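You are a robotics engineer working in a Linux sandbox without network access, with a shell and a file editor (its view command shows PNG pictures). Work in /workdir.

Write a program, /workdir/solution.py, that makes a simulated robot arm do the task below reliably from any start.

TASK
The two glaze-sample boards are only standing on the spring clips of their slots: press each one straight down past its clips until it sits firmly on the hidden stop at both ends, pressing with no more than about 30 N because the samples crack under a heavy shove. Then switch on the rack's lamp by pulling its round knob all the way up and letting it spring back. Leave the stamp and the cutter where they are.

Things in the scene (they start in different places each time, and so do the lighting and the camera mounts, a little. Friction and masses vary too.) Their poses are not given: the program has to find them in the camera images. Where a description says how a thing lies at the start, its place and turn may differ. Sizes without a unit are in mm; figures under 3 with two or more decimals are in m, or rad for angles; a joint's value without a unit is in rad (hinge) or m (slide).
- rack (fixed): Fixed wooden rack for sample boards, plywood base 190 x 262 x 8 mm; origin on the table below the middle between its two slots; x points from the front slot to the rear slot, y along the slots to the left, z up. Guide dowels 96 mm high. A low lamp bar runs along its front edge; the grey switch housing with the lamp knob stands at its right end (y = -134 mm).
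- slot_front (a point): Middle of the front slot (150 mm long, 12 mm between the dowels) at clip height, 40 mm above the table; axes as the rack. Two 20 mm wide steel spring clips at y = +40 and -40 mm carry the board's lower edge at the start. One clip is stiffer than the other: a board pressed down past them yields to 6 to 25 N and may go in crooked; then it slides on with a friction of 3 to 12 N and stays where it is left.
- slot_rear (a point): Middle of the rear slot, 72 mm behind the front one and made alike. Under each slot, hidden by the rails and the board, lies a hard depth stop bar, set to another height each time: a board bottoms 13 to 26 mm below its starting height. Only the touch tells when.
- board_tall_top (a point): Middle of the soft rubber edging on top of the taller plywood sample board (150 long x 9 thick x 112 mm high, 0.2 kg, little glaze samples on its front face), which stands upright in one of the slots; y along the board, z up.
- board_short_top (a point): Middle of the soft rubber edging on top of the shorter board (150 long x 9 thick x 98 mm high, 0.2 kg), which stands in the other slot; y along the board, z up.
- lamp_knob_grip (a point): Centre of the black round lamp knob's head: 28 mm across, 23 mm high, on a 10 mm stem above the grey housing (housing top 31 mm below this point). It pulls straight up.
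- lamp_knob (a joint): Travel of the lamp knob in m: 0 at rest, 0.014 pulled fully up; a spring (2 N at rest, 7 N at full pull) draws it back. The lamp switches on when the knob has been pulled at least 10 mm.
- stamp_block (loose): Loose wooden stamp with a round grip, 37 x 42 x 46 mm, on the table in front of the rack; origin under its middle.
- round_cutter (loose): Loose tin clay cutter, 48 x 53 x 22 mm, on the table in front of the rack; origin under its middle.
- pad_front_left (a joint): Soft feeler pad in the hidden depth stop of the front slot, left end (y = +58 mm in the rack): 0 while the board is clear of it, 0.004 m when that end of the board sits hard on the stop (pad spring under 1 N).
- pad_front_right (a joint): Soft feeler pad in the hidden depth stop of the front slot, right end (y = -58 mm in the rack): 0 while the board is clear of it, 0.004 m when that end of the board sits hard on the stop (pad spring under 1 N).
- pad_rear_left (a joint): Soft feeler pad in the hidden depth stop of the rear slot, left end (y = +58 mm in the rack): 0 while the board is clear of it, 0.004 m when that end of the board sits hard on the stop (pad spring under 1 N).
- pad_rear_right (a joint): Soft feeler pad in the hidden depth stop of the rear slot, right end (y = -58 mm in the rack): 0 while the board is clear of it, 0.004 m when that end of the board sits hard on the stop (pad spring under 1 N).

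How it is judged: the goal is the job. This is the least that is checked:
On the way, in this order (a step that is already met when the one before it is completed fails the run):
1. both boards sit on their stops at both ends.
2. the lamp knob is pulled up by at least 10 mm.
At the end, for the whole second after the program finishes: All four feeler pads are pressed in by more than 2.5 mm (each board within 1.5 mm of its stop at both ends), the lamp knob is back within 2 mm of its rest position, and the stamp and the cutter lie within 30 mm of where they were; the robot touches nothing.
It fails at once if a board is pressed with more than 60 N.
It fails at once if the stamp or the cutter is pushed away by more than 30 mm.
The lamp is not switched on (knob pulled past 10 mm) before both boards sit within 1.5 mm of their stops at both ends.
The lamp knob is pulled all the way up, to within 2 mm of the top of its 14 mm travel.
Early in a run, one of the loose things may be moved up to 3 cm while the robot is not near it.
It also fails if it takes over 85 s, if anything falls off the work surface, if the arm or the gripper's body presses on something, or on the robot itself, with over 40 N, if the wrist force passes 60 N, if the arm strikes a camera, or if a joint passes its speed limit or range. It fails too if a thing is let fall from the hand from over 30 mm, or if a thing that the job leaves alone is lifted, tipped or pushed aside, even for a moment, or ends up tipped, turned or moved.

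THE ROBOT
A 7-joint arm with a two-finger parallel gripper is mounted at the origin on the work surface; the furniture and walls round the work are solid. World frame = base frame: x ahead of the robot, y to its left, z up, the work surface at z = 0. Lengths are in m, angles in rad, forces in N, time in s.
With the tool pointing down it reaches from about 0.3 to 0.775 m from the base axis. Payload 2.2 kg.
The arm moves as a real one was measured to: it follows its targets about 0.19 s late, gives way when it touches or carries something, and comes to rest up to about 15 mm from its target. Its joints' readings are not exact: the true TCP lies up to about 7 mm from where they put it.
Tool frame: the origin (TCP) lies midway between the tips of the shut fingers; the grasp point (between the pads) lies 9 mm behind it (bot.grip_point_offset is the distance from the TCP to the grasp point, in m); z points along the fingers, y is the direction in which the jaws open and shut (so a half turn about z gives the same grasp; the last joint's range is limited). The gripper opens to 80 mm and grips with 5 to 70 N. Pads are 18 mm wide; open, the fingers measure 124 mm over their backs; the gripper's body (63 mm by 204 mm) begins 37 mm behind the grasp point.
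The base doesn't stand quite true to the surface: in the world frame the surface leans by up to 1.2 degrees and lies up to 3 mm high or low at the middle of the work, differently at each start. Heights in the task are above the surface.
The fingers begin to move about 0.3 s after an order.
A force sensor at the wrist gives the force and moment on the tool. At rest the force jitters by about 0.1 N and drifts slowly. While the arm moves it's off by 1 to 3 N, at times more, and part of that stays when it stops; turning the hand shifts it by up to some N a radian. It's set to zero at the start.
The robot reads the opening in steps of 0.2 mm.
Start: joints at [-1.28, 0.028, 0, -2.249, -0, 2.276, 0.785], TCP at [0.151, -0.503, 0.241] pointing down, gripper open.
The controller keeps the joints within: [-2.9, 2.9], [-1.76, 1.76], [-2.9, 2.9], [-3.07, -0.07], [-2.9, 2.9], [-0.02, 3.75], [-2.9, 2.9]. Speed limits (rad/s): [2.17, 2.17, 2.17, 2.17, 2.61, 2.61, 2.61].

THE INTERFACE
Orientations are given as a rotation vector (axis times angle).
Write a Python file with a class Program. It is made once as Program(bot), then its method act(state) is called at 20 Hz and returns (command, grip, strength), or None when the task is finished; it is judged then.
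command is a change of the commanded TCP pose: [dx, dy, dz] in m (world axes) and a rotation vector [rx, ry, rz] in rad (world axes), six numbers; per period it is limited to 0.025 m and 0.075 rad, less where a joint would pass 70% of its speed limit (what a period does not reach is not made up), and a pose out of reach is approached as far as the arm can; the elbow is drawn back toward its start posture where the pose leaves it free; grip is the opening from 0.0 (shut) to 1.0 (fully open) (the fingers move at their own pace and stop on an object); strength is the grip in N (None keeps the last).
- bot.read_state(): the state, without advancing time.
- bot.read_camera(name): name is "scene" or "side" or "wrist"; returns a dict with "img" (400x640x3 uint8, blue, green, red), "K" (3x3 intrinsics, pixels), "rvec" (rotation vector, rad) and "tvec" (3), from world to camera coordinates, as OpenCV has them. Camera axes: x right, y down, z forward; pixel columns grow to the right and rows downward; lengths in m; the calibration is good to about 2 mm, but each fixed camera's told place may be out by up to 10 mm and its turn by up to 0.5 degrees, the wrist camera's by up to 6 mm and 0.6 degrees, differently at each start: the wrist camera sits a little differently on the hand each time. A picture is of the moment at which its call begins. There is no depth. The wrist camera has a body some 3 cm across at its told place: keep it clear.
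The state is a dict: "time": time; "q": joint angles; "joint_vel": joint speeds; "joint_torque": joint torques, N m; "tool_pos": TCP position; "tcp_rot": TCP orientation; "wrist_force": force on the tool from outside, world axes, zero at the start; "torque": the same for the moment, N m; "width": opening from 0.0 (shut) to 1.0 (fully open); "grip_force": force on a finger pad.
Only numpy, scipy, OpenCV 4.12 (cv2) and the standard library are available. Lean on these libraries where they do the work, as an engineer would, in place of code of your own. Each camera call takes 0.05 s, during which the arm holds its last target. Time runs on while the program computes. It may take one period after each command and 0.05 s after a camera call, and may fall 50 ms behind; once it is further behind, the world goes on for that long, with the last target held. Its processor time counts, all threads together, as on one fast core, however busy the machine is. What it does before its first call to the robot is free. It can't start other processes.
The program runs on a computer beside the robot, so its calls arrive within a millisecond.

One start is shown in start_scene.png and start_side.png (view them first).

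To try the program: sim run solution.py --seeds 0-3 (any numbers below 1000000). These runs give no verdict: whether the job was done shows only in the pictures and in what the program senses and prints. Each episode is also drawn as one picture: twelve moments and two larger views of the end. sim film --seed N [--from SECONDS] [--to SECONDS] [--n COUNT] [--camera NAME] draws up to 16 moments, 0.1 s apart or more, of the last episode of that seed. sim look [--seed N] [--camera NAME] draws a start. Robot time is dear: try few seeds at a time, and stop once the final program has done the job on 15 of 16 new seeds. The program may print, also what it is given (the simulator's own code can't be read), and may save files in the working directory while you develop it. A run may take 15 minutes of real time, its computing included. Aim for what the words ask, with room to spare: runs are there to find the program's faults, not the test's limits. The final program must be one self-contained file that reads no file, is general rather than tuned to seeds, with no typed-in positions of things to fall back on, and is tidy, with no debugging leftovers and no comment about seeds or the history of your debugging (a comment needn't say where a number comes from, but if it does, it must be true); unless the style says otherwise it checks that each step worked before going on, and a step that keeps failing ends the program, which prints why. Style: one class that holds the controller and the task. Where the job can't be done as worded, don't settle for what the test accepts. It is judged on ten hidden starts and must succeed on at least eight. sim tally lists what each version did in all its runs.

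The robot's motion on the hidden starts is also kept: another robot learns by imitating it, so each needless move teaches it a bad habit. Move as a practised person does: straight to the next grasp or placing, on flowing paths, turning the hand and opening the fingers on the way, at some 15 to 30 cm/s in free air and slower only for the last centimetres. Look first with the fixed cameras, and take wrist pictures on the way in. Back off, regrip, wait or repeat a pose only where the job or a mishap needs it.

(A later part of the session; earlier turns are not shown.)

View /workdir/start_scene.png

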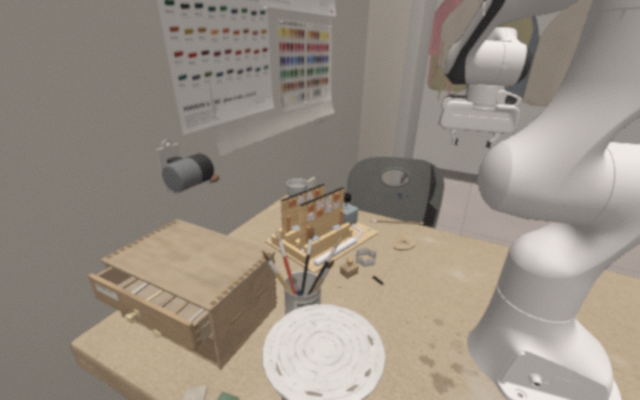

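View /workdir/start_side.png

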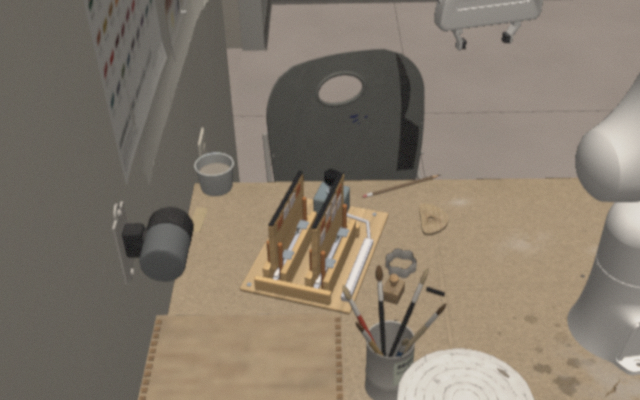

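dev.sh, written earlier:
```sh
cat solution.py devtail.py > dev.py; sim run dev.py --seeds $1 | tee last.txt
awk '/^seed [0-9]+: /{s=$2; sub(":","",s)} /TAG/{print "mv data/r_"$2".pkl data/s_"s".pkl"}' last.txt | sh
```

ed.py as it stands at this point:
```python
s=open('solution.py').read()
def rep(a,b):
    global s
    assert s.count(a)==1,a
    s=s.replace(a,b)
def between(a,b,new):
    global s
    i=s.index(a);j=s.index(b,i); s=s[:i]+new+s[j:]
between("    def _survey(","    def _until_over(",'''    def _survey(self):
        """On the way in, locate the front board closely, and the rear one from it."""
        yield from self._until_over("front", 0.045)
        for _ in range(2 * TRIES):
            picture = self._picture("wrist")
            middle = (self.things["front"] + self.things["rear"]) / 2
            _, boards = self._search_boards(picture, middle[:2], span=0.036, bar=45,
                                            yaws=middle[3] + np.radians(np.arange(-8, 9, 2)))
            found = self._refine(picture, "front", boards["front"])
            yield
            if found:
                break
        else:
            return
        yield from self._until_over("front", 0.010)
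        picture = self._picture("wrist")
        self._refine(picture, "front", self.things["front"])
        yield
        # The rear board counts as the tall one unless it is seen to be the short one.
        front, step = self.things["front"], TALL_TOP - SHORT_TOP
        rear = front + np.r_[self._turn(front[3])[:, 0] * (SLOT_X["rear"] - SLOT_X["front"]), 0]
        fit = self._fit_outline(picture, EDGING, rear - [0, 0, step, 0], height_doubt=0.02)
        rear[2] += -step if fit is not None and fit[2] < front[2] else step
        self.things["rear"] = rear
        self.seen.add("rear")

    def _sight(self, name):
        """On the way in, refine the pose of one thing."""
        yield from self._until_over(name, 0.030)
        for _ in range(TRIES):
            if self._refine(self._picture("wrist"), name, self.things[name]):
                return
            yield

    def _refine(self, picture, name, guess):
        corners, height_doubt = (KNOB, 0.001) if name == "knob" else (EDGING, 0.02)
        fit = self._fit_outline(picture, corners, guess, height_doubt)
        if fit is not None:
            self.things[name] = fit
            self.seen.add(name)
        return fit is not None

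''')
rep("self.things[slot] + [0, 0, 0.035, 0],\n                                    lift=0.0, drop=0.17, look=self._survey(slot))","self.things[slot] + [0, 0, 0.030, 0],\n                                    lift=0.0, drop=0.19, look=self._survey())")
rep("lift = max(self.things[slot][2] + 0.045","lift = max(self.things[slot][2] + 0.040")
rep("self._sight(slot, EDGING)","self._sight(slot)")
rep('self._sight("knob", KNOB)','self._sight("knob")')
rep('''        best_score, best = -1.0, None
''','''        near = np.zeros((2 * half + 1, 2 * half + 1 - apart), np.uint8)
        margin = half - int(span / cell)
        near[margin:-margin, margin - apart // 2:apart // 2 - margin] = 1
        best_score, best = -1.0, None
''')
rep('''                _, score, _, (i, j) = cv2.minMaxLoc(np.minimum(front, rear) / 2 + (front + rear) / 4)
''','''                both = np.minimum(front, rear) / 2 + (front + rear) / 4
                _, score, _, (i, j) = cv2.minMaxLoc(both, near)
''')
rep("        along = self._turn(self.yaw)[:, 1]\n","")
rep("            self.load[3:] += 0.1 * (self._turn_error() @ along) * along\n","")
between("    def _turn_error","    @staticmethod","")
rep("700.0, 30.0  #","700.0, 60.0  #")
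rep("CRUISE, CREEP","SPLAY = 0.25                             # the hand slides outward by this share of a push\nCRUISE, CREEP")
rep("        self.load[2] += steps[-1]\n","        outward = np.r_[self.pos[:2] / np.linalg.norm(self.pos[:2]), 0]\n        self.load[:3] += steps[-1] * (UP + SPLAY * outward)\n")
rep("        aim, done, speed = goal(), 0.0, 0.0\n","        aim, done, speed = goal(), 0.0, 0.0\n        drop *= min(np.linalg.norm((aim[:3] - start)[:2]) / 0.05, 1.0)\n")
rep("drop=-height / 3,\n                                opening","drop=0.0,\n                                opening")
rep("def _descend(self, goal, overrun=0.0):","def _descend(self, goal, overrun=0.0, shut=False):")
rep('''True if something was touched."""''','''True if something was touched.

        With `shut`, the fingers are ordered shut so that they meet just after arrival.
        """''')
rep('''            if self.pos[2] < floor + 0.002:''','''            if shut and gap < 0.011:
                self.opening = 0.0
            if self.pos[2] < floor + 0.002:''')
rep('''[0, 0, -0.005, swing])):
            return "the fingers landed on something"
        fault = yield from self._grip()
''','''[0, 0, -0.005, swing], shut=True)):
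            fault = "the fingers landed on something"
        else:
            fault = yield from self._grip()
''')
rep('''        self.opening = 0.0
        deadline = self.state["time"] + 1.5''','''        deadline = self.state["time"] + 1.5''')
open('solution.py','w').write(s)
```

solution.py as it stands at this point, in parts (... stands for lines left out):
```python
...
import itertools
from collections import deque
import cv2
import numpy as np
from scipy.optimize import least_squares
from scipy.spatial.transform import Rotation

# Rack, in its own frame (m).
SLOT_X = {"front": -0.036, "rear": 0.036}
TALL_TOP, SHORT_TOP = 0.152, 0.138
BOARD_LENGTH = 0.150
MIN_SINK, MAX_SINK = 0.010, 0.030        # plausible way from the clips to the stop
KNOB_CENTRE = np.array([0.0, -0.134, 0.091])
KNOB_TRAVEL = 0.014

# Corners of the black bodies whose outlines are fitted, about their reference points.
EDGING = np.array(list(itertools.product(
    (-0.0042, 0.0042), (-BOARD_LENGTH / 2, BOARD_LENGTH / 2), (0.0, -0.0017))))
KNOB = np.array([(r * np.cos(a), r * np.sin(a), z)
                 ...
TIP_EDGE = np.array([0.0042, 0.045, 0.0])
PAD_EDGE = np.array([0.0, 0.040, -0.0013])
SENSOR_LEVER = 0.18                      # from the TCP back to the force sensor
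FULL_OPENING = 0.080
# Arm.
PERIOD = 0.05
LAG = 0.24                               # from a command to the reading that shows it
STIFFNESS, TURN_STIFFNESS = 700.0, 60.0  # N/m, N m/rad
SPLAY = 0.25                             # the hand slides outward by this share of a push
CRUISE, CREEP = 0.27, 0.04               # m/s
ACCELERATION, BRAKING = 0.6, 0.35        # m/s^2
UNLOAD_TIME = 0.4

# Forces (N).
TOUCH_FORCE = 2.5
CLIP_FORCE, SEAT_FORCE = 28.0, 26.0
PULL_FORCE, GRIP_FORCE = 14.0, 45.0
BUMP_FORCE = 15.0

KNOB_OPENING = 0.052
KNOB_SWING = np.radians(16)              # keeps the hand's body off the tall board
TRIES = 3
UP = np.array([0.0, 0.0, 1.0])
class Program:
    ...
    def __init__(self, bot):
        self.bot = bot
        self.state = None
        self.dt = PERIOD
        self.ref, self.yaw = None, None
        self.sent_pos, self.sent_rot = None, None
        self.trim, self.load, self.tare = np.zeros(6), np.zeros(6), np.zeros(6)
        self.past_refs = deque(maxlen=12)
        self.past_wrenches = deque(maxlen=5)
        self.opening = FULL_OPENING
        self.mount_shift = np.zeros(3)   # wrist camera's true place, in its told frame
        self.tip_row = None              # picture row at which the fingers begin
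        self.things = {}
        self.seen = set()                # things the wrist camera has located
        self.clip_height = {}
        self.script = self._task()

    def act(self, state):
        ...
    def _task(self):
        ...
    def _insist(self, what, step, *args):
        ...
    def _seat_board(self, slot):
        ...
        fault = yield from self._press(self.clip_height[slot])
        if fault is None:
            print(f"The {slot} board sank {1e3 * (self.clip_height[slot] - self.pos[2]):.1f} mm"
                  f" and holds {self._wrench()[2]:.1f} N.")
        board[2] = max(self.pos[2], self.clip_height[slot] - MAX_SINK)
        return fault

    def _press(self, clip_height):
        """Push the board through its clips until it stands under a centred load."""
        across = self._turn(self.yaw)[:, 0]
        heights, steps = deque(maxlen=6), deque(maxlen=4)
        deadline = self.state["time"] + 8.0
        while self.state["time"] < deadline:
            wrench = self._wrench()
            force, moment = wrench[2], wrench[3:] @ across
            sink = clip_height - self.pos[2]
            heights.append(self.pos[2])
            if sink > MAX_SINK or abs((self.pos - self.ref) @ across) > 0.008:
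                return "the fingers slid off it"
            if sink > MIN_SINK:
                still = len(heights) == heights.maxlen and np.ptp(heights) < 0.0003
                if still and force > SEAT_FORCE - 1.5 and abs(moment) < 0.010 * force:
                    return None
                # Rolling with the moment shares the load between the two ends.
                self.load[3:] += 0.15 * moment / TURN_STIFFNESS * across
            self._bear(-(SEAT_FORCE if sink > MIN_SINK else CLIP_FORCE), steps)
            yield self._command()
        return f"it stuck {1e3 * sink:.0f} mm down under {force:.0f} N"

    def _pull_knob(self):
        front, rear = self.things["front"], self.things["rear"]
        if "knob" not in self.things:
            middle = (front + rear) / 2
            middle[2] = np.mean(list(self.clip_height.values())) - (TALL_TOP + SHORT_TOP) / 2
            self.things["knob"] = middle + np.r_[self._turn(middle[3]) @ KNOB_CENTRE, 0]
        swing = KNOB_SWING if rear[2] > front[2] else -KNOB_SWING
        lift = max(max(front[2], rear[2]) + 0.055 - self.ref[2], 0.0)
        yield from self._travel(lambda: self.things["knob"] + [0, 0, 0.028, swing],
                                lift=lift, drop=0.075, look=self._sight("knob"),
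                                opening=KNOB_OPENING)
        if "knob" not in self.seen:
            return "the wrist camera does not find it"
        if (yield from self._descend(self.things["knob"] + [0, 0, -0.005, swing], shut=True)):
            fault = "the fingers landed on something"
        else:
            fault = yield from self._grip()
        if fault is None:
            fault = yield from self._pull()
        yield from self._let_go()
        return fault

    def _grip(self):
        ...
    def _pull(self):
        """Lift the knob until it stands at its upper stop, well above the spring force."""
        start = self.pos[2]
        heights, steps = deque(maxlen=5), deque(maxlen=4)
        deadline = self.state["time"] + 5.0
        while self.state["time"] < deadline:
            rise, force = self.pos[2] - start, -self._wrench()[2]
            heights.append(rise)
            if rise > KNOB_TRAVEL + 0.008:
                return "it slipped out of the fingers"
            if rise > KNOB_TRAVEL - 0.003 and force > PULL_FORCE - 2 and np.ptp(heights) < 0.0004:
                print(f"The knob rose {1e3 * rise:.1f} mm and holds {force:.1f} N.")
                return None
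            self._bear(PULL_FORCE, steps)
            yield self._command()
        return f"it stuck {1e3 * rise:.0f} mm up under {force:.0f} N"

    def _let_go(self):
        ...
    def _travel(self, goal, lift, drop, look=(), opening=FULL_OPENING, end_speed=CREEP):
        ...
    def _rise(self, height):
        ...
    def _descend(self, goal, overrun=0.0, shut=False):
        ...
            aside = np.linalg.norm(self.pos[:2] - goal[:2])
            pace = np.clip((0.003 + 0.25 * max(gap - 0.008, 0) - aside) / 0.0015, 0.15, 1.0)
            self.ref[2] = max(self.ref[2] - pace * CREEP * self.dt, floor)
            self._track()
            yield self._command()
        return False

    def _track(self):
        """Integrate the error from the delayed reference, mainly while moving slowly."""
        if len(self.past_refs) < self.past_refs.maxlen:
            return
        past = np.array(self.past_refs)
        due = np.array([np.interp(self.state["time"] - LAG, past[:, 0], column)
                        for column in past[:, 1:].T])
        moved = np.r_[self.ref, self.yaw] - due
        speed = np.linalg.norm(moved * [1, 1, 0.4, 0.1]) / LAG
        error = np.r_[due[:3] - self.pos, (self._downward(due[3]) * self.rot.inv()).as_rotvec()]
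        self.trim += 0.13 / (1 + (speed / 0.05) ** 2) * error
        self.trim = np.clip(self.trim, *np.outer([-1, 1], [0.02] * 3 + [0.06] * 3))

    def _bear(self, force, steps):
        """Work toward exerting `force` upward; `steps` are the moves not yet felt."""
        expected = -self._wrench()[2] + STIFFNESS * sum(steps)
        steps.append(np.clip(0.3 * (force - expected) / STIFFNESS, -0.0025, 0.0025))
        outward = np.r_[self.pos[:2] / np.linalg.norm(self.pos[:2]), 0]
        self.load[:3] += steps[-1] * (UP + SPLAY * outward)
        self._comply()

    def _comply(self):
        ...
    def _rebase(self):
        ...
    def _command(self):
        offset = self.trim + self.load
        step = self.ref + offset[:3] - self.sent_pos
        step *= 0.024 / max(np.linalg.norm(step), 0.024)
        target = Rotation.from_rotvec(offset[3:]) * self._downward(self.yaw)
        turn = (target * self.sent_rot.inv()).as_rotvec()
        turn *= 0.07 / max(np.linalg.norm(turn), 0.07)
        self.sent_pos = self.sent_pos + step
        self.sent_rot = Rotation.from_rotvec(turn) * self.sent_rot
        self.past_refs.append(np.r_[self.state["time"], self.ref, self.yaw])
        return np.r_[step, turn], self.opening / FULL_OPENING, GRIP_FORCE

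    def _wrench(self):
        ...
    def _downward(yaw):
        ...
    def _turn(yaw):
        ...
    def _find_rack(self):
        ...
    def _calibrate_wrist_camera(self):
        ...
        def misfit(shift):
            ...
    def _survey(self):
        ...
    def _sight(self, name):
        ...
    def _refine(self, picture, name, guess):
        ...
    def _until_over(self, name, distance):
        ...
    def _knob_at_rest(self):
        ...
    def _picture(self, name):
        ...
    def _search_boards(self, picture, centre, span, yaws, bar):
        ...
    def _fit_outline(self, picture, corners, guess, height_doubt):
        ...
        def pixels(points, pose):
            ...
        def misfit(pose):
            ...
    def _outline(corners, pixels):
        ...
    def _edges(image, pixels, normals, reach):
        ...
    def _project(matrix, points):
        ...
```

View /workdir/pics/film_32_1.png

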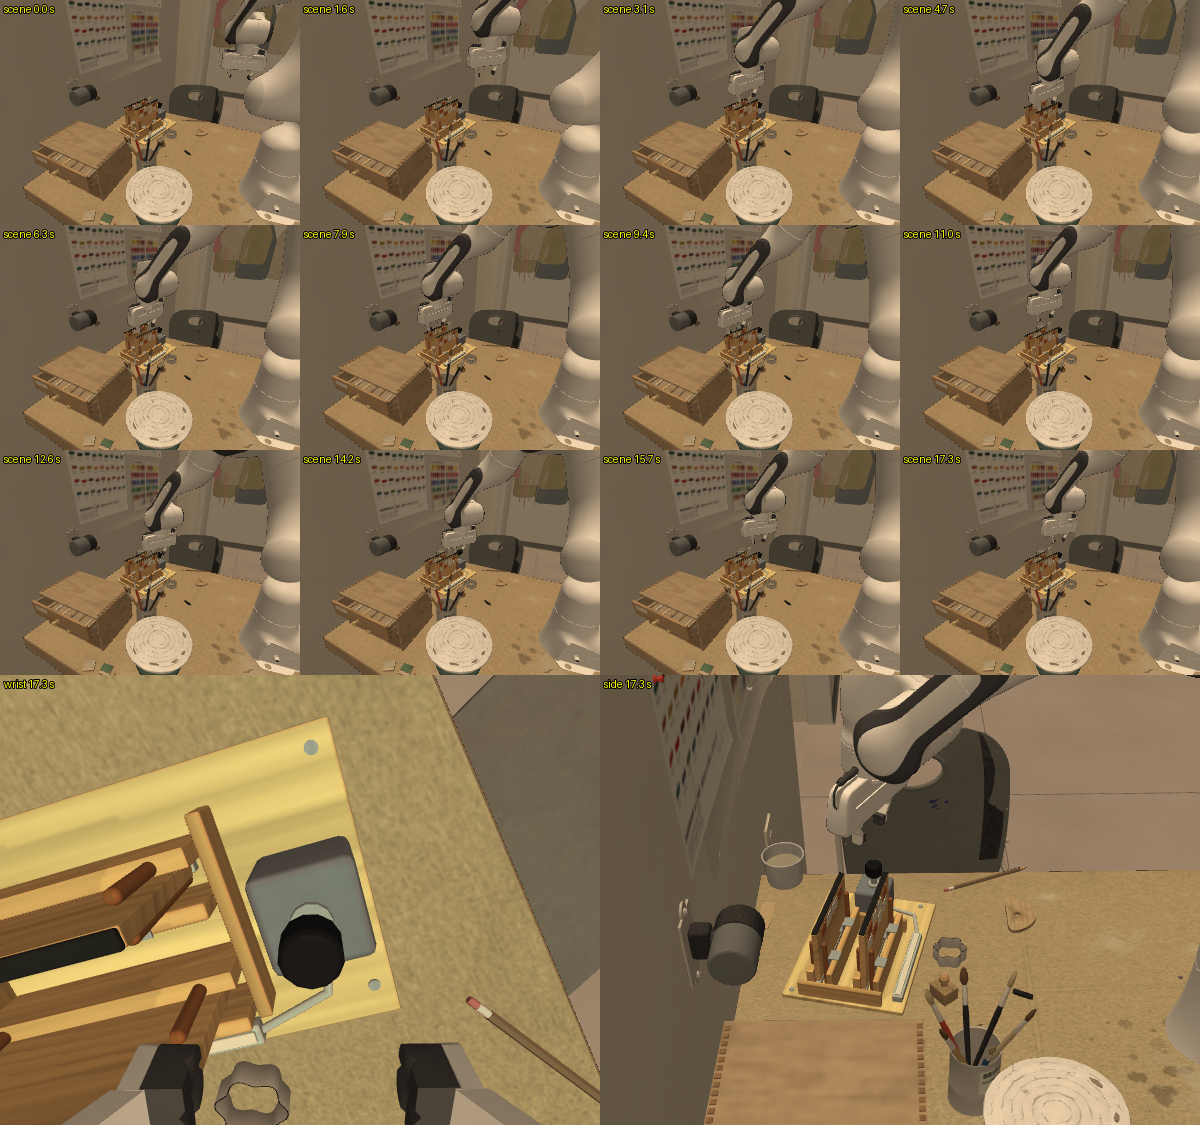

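```bash
cd /workdir; cat > idn.py <<'E'
import pickle,numpy as np
from scipy.optimize import least_squares
from scipy.signal import lsim,lti
import matplotlib; matplotlib.use('Agg'); import matplotlib.pyplot as plt
R=[]
for s in (0,1,2,3):
    L=pickle.load(open(f'data/s_{s}.pkl','rb'))['log']
    t=np.array([l['st']['time'] for l in L]); c=np.array([l['ref']+l['trim'][:3]+l['load'][:3] for l in L]); p=np.array([l['st']['tool_pos'] for l in L])
    free=np.array([l['ph'] in('_travel','_descend','_rise') for l in L]); ok=np.array([free[max(0,i-16):i+1].all() for i in range(len(L))])
    R.append((t,c,p,ok))
def pred(x,t,c):
    T=np.arange(0,t[-1]+.01,.01); u=np.array([np.interp(T-x[0],t,k) for k in c.T]).T
    y=np.array([lsim(lti([x[1]**2],[1,2*x[2]*x[1],x[1]**2]),k-k[0],T)[1]+k[0] for k in u.T])
    return np.array([np.interp(t,T,k) for k in y]).T
def res(x): return np.concatenate([(lambda e:(e-e.mean(0)).ravel())((pred(x,t,c)-p)[ok]) for t,c,p,ok in R])*1e3
s=least_squares(res,[.1,12,.8],diff_step=1e-2); print(s.x,s.fun.std())
fig,ax=plt.subplots(4,1,figsize=(14,12))
for a,(t,c,p,ok) in zip(ax,R):
    e=(p-pred(s.x,t,c))*1e3; e[~ok]=np.nan; a.plot(t,e); a.set_prop_cycle(None)
    e=(p-np.array([np.interp(t-.24,t,k) for k in c.T]).T)*1e3; e[~ok]=np.nan; a.plot(t,e,':'); a.grid()
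plt.savefig('m.png')
E
python3 idn.py
```

View /workdir/m.png

```text
Traceback (most recent call last):
  File "/workdir/idn.py", line 4, in <module>
    import matplotlib; matplotlib.use('Agg'); import matplotlib.pyplot as plt
    ^^^^^^^^^^^^^^^^^
ModuleNotFoundError: No module named 'matplotlib'
```

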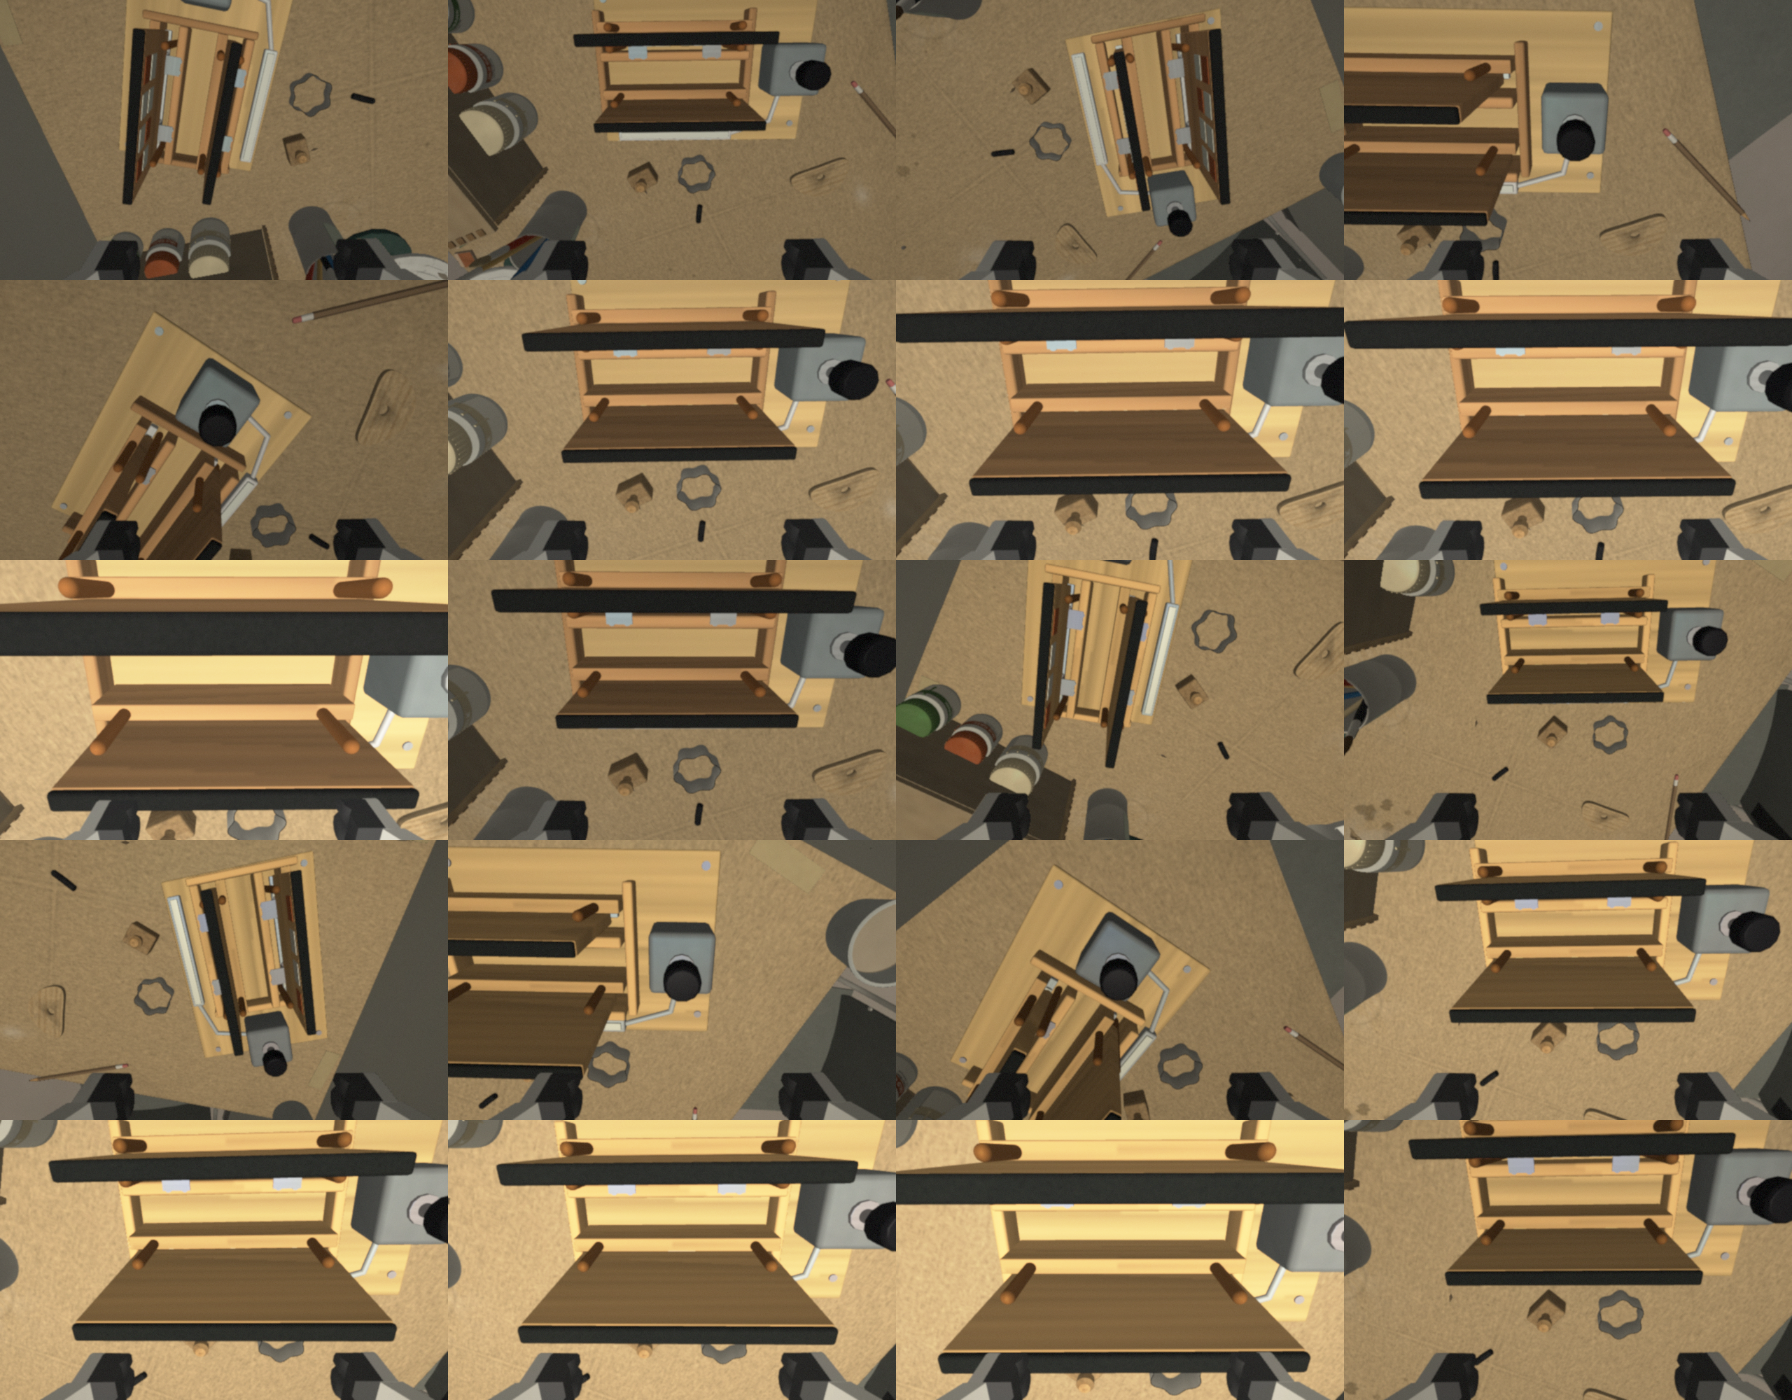

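```bash
cd /workdir; sed -i '/matplotlib/d; /^fig,ax/,$d' idn.py; cat >> idn.py <<'E'
np.set_printoptions(precision=1,suppress=True,linewidth=200)
for t,c,p,ok in R[1:3]:
    e=(p-pred(s.x,t,c))*1e3; e2=(p-np.array([np.interp(t-.24,t,k) for k in c.T]).T)*1e3
    for i in range(0,len(t),2):
        if 1.5<t[i]<3.8 or (t[i]>4 and ok[i] and t[i]<12.5): print(round(t[i],2),p[i]*1e3,e[i],e2[i])
E
python3 idn.py
```

```text
[0.09917354 9.37155075 0.68965515] 3.994865044799364
1.6 [ 370.5 -280.4  276.3] [ 4.7 -1.1 -6.1] [ 3.5 -2.3 -6.3]
1.7 [ 387.2 -259.9  278.4] [ 2.6  0.1 -5.7] [ 1.4 -1.1 -5.9]
1.8 [ 403.7 -239.4  280.6] [ 0.4  1.2 -3.7] [-0.9 -0.1 -3.8]
1.9 [ 420.4 -218.9  280.9] [-1.7  2.5 -1.6] [-3.   1.2 -1.7]
2.0 [ 436.4 -198.5  277.9] [-4.2  3.9 -0.1] [-5.5  2.6 -0. ]
2.1 [ 451.5 -179.5  270.7] [-6.6  4.9  1.3] [-8.1  3.4  1.5]
2.25 [ 471.6 -157.7  250.2] [-8.1  4.7  1.7] [-9.6  3.1  3.6]
2.4 [ 481.2 -148.4  227.1] [-11.    1.9   4.3] [-10.7   1.9   7. ]
2.5 [ 485.9 -147.3  213.2] [-10.6  -0.    6.1] [-10.1   0.8   8.1]
2.6 [ 489.6 -146.2  197.8] [-9.5  0.6  3.2] [-8.7  1.4  4.7]
2.75 [ 493.1 -145.7  182.4] [-8.8  2.  -1.7] [-8.7  2.7 -1.7]
2.85 [ 495.4 -146.4  179.6] [-8.1  2.1 -2.2] [-8.3  2.3 -3.3]
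2.95 [ 497.8 -147.2  180.2] [-7.2  1.7 -1.2] [-7.2  1.6 -2.2]
3.05 [ 499.7 -147.6  181.1] [-6.6  1.6  0.1] [-6.9  1.6 -0.9]
3.15 [ 500.8 -147.6  180.4] [-6.5  1.9  0.9] [-6.6  1.9  0.9]
3.25 [ 501.6 -147.7  178.2] [-6.1  2.   1.3] [-6.1  2.   1.7]
3.35 [ 502.2 -147.8  174.7] [-5.5  1.8  1.4] [-5.4  1.8  1.9]
3.45 [ 502.6 -148.1  170.3] [-4.7  1.5  1.4] [-4.6  1.5  1.9]
3.55 [ 502.9 -148.5  165.5] [-3.9  1.2  1.3] [-3.8  1.1  1.8]
3.65 [ 503.1 -148.7  160.9] [-3.1  0.8  1.1] [-3.1  0.8  1.8]
3.75 [ 503.1 -148.9  157.7] [-2.4  0.5  0.8] [-2.4  0.5  1.3]
6.45 [ 526.  -156.1  168.5] [-4.9 -0.8  1.5] [-6.6 -0.5  0.1]
6.55 [ 541.6 -159.5  177.1] [-5.3 -0.6  4.6] [-8.2  0.1  3.8]
6.7 [ 560.6 -163.4  176.4] [-6.2  0.1  5.3] [-8.5  0.6  6.1]
6.8 [ 566.4 -164.8  168.6] [-7.   0.4  2.7] [-7.3  0.6  5.5]
6.9 [ 568.5 -165.9  159.9] [-7.4  0.2 -0.8] [-5.9 -0.   0.6]
7.0 [ 569.5 -166.8  153.2] [-6.8 -0.3 -2.7] [-5.6 -0.5 -2.5]
7.1 [ 570.3 -167.1  148.6] [-5.9 -0.6 -3.1] [-5.3 -0.8 -2.6]
7.2 [ 570.8 -166.9  145.6] [-5.1 -0.7 -2.6] [-4.9 -0.8 -2.4]
7.3 [ 570.9 -166.4  143.6] [-4.8 -0.6 -2. ] [-4.8 -0.6 -1.9]
10.9 [ 563.4 -196.5  157.1] [ 3.2 -2.4 -8.9] [  4.5  -1.2 -10.3]
11.0 [ 553.2 -221.7  167.2] [ 4.5 -6.8 -6.2] [ 6.6 -3.5 -7.4]
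11.1 [ 540.6 -247.9  171.1] [  4.2 -10.5  -3.9] [ 6.3 -6.7 -4.1]
11.2 [ 526.3 -268.5  167.8] [  1.  -10.8  -2.9] [ 2.6 -7.8 -1.9]
11.35 [ 510.3 -284.2  156.1] [-3.6 -5.5  0.6] [-3.1 -4.7  3.1]
11.45 [ 507.  -286.9  146.9] [-3.1 -1.5  3.2] [-3.3 -2.   5.3]
11.55 [ 506.1 -287.2  136. ] [-2.5  0.8  2.4] [-3.2 -0.3  4.6]
11.65 [ 505.8 -287.3  126.8] [-2.4  1.   0.5] [-3.1 -0.3  0.2]
11.75 [ 506.  -287.5  120.2] [-2.3  0.4 -0.4] [-2.6 -0.4 -0.9]
11.85 [ 506.  -287.9  115.6] [-2.2 -0.2 -0.5] [-2.3 -0.4 -0.5]
11.95 [ 505.8 -288.2  112. ] [-2.2 -0.5 -0.1] [-2.2 -0.4 -0. ]
12.05 [ 505.5 -288.5  109. ] [-2.2 -0.5  0.4] [-2.2 -0.4  0.5]
12.15 [ 505.  -288.8  105.9] [-2.4 -0.5  0.8] [-2.3 -0.5  0.9]
12.25 [ 504.5 -289.   102.6] [-2.5 -0.5  1.1] [-2.5 -0.5  1.2]
12.35 [ 504.2 -289.    99. ] [-2.7 -0.5  1.2] [-2.6 -0.5  1.5]
1.6 [ 352.5 -262.6  271.7] [ 7.4 -3.  -3.8] [ 6.3 -4.3 -4. ]
1.7 [ 368.  -240.5  271.6] [ 6.  -1.8 -4.3] [ 4.9 -3.2 -4.4]
1.8 [ 381.8 -217.8  271. ] [ 2.9 -0.1 -3.8] [ 1.8 -1.5 -3.8]
1.9 [ 394.1 -195.   269.1] [-1.6  1.8 -2.2] [-2.7  0.4 -2.2]
2.0 [ 406.9 -173.8  264.7] [-5.1  2.9 -0. ] [-6.3  1.4  0.1]
2.1 [ 420.3 -154.9  255.6] [-6.9  2.9  1.6] [-8.3  1.2  2.1]
2.25 [ 436.9 -133.   232.5] [-7.9  3.4  1.8] [-9.   1.9  4.1]
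2.35 [ 442.4 -126.6  216.2] [-8.4  3.8  3.2] [-9.2  2.   5.8]
2.45 [ 446.1 -128.5  200.6] [-6.8  2.1  4.2] [-5.6  4.2  6.1]
2.55 [ 447.3 -133.2  185.3] [-5.5  0.9  2.6] [-4.3  3.1  4. ]
2.7 [ 446.3 -140.3  169.5] [-5.5 -0.3 -0.4] [-4.9  0.8  0. ]
2.8 [ 446.2 -142.7  165.1] [-5.3 -0.4 -0.2] [-5.2 -0.  -1.3]
2.9 [ 447.2 -143.5  162.4] [-4.5 -0.2  0.6] [-4.5 -0.5  0.1]
3.0 [ 448.5 -143.2  160. ] [-3.6  0.4  1.3] [-3.8  0.1  1.1]
3.1 [ 449.8 -142.5  157.4] [-2.9  0.8  1.8] [-3.1  0.6  1.8]
3.2 [ 450.6 -142.   154.1] [-2.4  1.   2.1] [-2.5  0.8  2.2]
3.3 [ 450.8 -141.8  150.2] [-2.2  0.9  2.1] [-2.2  0.8  2.4]
3.4 [ 450.4 -141.9  145.8] [-2.3  0.7  1.8] [-2.2  0.7  2.3]
3.5 [ 450.9 -142.1  143. ] [-1.4  0.5  2.6] [-1.2  0.6  3.1]
3.6 [ 451.7 -142.1  143. ] [-0.   0.6  5.9] [0.1 0.7 5.8]
3.7 [ 452.6 -142.1  142.9] [1.7 0.5 9.6] [1.5 0.6 9.5]
6.3 [ 472.4 -146.6  159. ] [ 1.2 -0.  -7.1] [ 0.6 -0.1 -9.9]
6.4 [ 486.9 -149.   175.9] [ 1.2  0.1 -3. ] [-1.1  0.4 -5.3]
6.55 [ 505.6 -151.5  190.2] [-2.1  1.5  3.7] [-4.8  2.   3.5]
6.65 [ 513.3 -152.3  188.7] [-4.5  2.3  4.7] [-6.4  2.8  6.9]
6.75 [ 516.2 -152.6  181.5] [-6.4  2.7  2.3] [-5.7  2.5  4.8]
6.85 [ 517.4 -153.   173.7] [-6.9  2.6 -0.5] [-5.4  2.3 -0.2]
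6.95 [ 518.2 -153.5  167.3] [-6.4  2.3 -1.8] [-5.5  2.1 -1.3]
7.05 [ 519.  -154.   162.6] [-5.8  2.  -2.1] [-5.5  2.  -1.5]
7.15 [ 519.7 -154.3  159.5] [-5.4  1.9 -1.7] [-5.4  2.  -1.5]
7.25 [ 520.3 -154.6  157.8] [-5.   1.8 -0.4] [-5.1  1.9 -0.5]
9.85 [ 513.3 -190.   163.6] [ 3.6  1.2 -8.7] [ 5.1  2.9 -9.6]
9.95 [ 503.  -215.8  169.7] [ 4.2 -2.4 -6.7] [ 6.2  1.2 -7.3]
10.05 [ 490.8 -242.5  170.7] [ 3.  -6.1 -4.5] [ 4.9 -2.3 -4.2]
10.15 [ 477.5 -263.2  167.2] [-0.6 -6.8 -1.5] [ 0.7 -4.1 -0.3]
10.3 [ 465.  -278.9  154.7] [-3.5 -3.   2.7] [-3.4 -2.6  4.8]
10.4 [ 463.  -281.5  143.9] [-2.3  0.5  4.8] [-2.4 -0.1  7.2]
10.5 [ 462.1 -281.5  131.2] [-1.5  2.7  3.1] [-2.   1.6  5.5]
10.6 [ 461.5 -281.4  121. ] [-1.3  3.1  0.6] [-1.8  2.   0.1]
10.7 [ 461.1 -281.8  114.3] [-1.2  2.3 -0.5] [-1.4  1.6 -1. ]
10.8 [ 460.5 -282.7  109.9] [-1.3  1.1 -0.4] [-1.3  0.9 -0.4]
10.9 [ 459.6 -283.9  106.8] [-1.6  0.   0.2] [-1.5  0.1  0.2]
11.0 [ 458.8 -284.6  104.2] [-1.9 -0.7  0.9] [-1.8 -0.5  0.8]
11.1 [ 458.2 -284.8  101.4] [-2.1 -0.8  1.3] [-2.  -0.7  1.4]
11.2 [ 457.8 -284.4   98.2] [-2.1 -0.7  1.6] [-2.1 -0.7  1.7]
11.3 [ 457.8 -283.8   94.5] [-2.2 -0.4  1.7] [-2.2 -0.5  1.9]
11.4 [ 457.8 -283.1   90.7] [-2.2 -0.2  1.4] [-2.3 -0.3  2.2]
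```

```bash
cd /workdir; cat > ed2.py <<'E'
exec(open('ed.py').read().split('between("    def _survey(')[0])
between("    def _track(","    def _bear(",'''    def _track(self):
        """Let the trim follow how far the arm falls short of its delayed command."""
        if len(self.past_commands) < self.past_commands.maxlen:
            return
        times, *columns = np.array(self.past_commands).T
        due = np.array([np.interp(self.state["time"] - LAG, times, column) for column in columns])
        turned = (self._downward(due[3]) * self.rot.inv()).as_rotvec()
        shortfall = np.r_[due[:3] - self.pos, turned] + due[4:]
        # At speed, the shortfall says little about the arm's resting error.
        speed = np.linalg.norm((np.r_[self.ref, self.yaw] - due[:4]) * [1, 1, 0.5, 0.1]) / LAG
        self.trim += TRIM_GAINS / (1 + (speed / 0.04) ** 4) * (shortfall - self.trim)

''')
rep("self.past_refs = deque","self.past_commands = deque")
rep("self.past_refs.append(np.r_[self.state[\"time\"], self.ref, self.yaw])","self.past_commands.append(np.r_[self.state[\"time\"], self.ref, self.yaw, offset])")
rep("UNLOAD_TIME = 0.4\n","UNLOAD_TIME = 0.4\nTRIM_GAINS = np.array([0.25, 0.25, 0.06, 0.2, 0.2, 0.2])\n")
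rep("force > PULL_FORCE - 2 and","force > PULL_FORCE - 3 and")
between("    def _press(","    def _pull_knob(",'''    def _press(self, clip_height):
        """Push the board through its clips until both ends stand firm under the load."""
        across = self._turn(self.yaw)[:, 0]
        heights, steps, end_loads = deque(maxlen=6), deque(maxlen=4), deque(maxlen=3)
        firm = np.array([False, False])
        deadline = self.state["time"] + 8.0
        while self.state["time"] < deadline:
            wrench = self._wrench()
            force, moment = wrench[2], wrench[3:] @ across
            sink = clip_height - self.pos[2]
            heights.append(self.pos[2])
            if sink > MAX_SINK or abs((self.pos - self.ref) @ across) > 0.011:
                return "the fingers slid off it"
            end_loads.append(force / 2 + np.array([1, -1]) * moment / STOP_SPAN)
            if sink > MIN_SINK:
                if np.ptp(list(heights)[-end_loads.maxlen:]) < 0.0003:
                    firm |= np.min(end_loads, axis=0) > END_FORCE
                if firm.all() and force > SEAT_FORCE - 2 and np.ptp(heights) < 0.0003:
                    return None
                # Rolling with the moment shifts the load to the end that has had less.
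                self.load[3:] += 0.15 * moment / TURN_STIFFNESS * across
            self._bear(-(SEAT_FORCE if sink > MIN_SINK else CLIP_FORCE), steps)
            yield self._command()
        return f"it stuck {1e3 * sink:.0f} mm down under {force:.0f} N"

''')
rep("KNOB_CENTRE =","STOP_SPAN = 0.116                        # between the two ends of a stop\nKNOB_CENTRE =")
rep("PULL_FORCE, GRIP","END_FORCE = 11.5                         # at one end of the stop; outweighs the clips' friction\nPULL_FORCE, GRIP")
open('solution.py','w').write(s)
E
python3 ed2.py; cat > summ.py <<'E'
import pickle,sys,numpy as np,itertools
from scipy.spatial.transform import Rotation as Rot
np.set_printoptions(precision=1,suppress=True,linewidth=220)
for s in sys.argv[1:]:
    d=pickle.load(open(f'data/s_{s}.pkl','rb')); T=d['things']; A=Rot.from_euler('z',T['front'][3]).as_matrix()
    print('seed',s,'rear',T['rear'][:2]*1e3,'yaw %.0f'%np.degrees(T['front'][3]),'fits',''.join('x' if f[4] is None else 'o' for f in d['fits']),'knob-rack',((T['knob']-(T['front']+T['rear'])/2)[:3]@A*1e3)[:2])
    L=d['log']; n=0
    for ph,g in itertools.groupby(L,lambda l:l['ph']):
        g=list(g); e=np.array([(l['st']['tool_pos']-l['ref'])@A for l in g])*1e3; W=np.array([l['w'] for l in g]); z=np.array([l['st']['tool_pos'][2] for l in g])*1e3
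        r=np.degrees((Rot.from_rotvec(g[-1]['st']['tcp_rot'])*Rot.from_euler('xz',[np.pi,g[-1]['yaw']]).inv()).as_rotvec()@A)
        dur=g[-1]['st']['time']-g[0]['st']['time']
        if ph=='_press':
            zf=[f[4][2] for f in d['fits'] if f[4] is not None and f[0]<g[0]['st']['time'] and abs((f[4][:3]-g[0]['ref'])@A[:,0])<.02][-1]*1e3
            print('   press %.1fs touch'%dur,e[0,:2],'dz %.1f'%(z[0]-zf),'x range',np.array([e[:,0].min(),e[:,0].max()]),'break %.0f max %.1f side %.1f'%(W[z>z[0]-5,2].max(),W[:,2].max(),np.linalg.norm(W[:,:2],axis=1).max()),'tilt',r[:2])
        if ph=='_pull': print('   pull %.1fs'%dur,e[0],'side %.1f'%np.linalg.norm(W[:,:2],axis=1).max(),'Fz',np.array([W[:,2].min(),W[:,2].max()]))
    fr=[np.linalg.norm(l['w'][:3]) for i,l in enumerate(L) if all(k['ph'] in('_travel','_rise') for k in L[max(0,i-13):i+1])]; print('   free max %.1f'%max(fr))
E
sh dev.sh 23 >/dev/null; cat last.txt; sh dev.sh 15-16; sh dev.sh 9; python3 summ.py 23 15 16 9 1 2 3
```

```text
seed 23: ran (16.28 s, 0.08 s of it while the program computed)
  peaks (forces smoothed over 0.04 s; joint_speed as a share of its limit): {'wrist_N': 24.67, 'joint_speed': 0.42}
  printed:
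    The front board sank 23.3 mm and holds 24.4 N.
    The rear board sank 21.7 mm and holds 24.5 N.
    The knob rose 14.6 mm and holds 12.3 N.
    Done: both boards are seated and the lamp knob was pulled and let go.
    TAG 18459894384
seed 23 drawn, picture: /workdir/pics/film_33_23.png
1 run
seed 15: ran (15.71 s, 0.11 s of it while the program computed)
  peaks (forces smoothed over 0.04 s; joint_speed as a share of its limit): {'wrist_N': 25.16, 'joint_speed': 0.26}
  printed:
    The front board sank 17.7 mm and holds 24.8 N.
    The rear board sank 17.8 mm and holds 24.1 N.
    The knob rose 14.3 mm and holds 13.6 N.
    Stopped: the lamp knob is not seen back at rest
    TAG 18518878502
seed 16: ran (15.95 s, 0.05 s of it while the program computed)
  peaks (forces smoothed over 0.04 s; joint_speed as a share of its limit): {'wrist_N': 25.01, 'joint_speed': 0.42}
  printed:
    The front board sank 17.2 mm and holds 24.5 N.
    The rear board sank 23.8 mm and holds 24.2 N.
    The knob rose 14.6 mm and holds 12.0 N.
    Done: both boards are seated and the lamp knob was pulled and let go.
    TAG 18512598104
seed 15 drawn, picture: /workdir/pics/film_35_15.png
seed 16 drawn, picture: /workdir/pics/film_35_16.png
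2 run
seed 9: ran (16.15 s)
  peaks (forces smoothed over 0.04 s; joint_speed as a share of its limit): {'wrist_N': 25.0, 'joint_speed': 0.44}
  printed:
    The front board sank 17.0 mm and holds 24.7 N.
    The rear board sank 20.6 mm and holds 24.0 N.
    The knob rose 14.6 mm and holds 12.9 N.
    Done: both boards are seated and the lamp knob was pulled and let go.
    TAG 18577247815
seed 9 drawn, picture: /workdir/pics/film_36_9.png
1 run
seed 23 rear [ 622.9 -126.4] yaw -5 fits xooxooo knob-rack [   1.8 -135.6]
   press 1.6s touch [ 3.1 -1.1] dz 0.1 x range [0.6 4.6] break 10 max 23.9 side 4.1 tilt [-1.4 -2.9]
   press 1.8s touch [ 1.9 -0.9] dz 0.5 x range [-0.8  2.3] break 12 max 24.6 side 3.2 tilt [-1.2 -2. ]
   pull 1.2s [-0.1  1.5 -0.6] side 9.3 Fz [-13.   6.]
   free max 2.6
seed 15 rear [ 565.7 -204.9] yaw -34 fits oooxxxoo knob-rack [  -9.2 -140.5]
   press 1.6s touch [4.  1.1] dz 0.6 x range [-0.2  5.5] break 15 max 24.5 side 7.0 tilt [ 0.6 -3.7]
   press 1.6s touch [-0.3 -0.1] dz 1.3 x range [-1.8  2.3] break 16 max 23.9 side 3.2 tilt [ 0.5 -1.7]
   pull 1.1s [ 0.   6.  -0.5] side 6.3 Fz [-14.2   1.3]
   free max 2.5
seed 16 rear [ 610.3 -121.1] yaw 9 fits ooxooo knob-rack [   1.9 -133.4]
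   press 1.6s touch [ 0.1 -0.1] dz 1.1 x range [-2.   2.4] break 12 max 24.4 side 3.4 tilt [-1.1 -2.3]
   press 1.7s touch [ 1.4 -1.2] dz 0.4 x range [-1.   2.2] break 12 max 24.0 side 3.8 tilt [-1.3 -1.6]
   pull 1.2s [ 1.9  1.6 -0.6] side 9.3 Fz [-11.7   7.9]
   free max 2.9
seed 9 rear [583.7 -83.4] yaw 2 fits ooxooo knob-rack [   0.1 -137. ]
   press 1.8s touch [ 2.7 -0.9] dz 0.0 x range [0.2 4.4] break 11 max 24.8 side 4.3 tilt [-0.9 -3.2]
   press 1.6s touch [ 0.2 -0.6] dz -0.9 x range [-1.5  2.8] break 11 max 46.4 side 14.6 tilt [-1.1 -1.9]
   pull 1.2s [ 0.4  2.2 -1.1] side 6.8 Fz [-12.8   4.8]
   free max 2.8
seed 1 rear [ 569.5 -165.6] yaw -13 fits xoooooo knob-rack [   0.4 -135.7]
   press 1.8s touch [ 3.5 -0.5] dz 0.0 x range [0.6 4.7] break 9 max 24.9 side 4.4 tilt [-0.9 -3.6]
   press 2.7s touch [ 1.5 -0.3] dz -0.3 x range [-0.6  2.2] break 11 max 25.7 side 1.9 tilt [-0.9 -2. ]
   pull 1.6s [-0.4  0.7 -0.7] side 4.5 Fz [-15.7   2.1]
   free max 3.4
seed 2 rear [ 520.  -154.2] yaw -10 fits oooooo knob-rack [  -1.7 -137.1]
   press 1.9s touch [2.2 0.6] dz -0.3 x range [-0.3  4.1] break 16 max 25.2 side 4.8 tilt [ 0.4 -3.5]
   press 1.6s touch [ 1.1 -0.2] dz -1.3 x range [-2.4  4.4] break 21 max 25.3 side 4.9 tilt [ 0.1 -1.9]
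   pull 1.2s [-0.9  2.9 -1.2] side 11.2 Fz [-17.2   5.1]
   free max 2.7
seed 3 rear [551.4 -90.2] yaw 24 fits oooooo knob-rack [   0.7 -135. ]
   press 1.6s touch [ 2.3 -1.9] dz 0.3 x range [0.4 3.7] break 10 max 24.4 side 3.5 tilt [-1.  -1.5]
   press 2.2s touch [-0.3 -1.3] dz 0.1 x range [-1.7  1.8] break 8 max 34.4 side 11.7 tilt [-0.9 -1.1]
   pull 1.2s [ 2.9  0.4 -1.1] side 9.0 Fz [-15.8   5.5]
   free max 2.8
```

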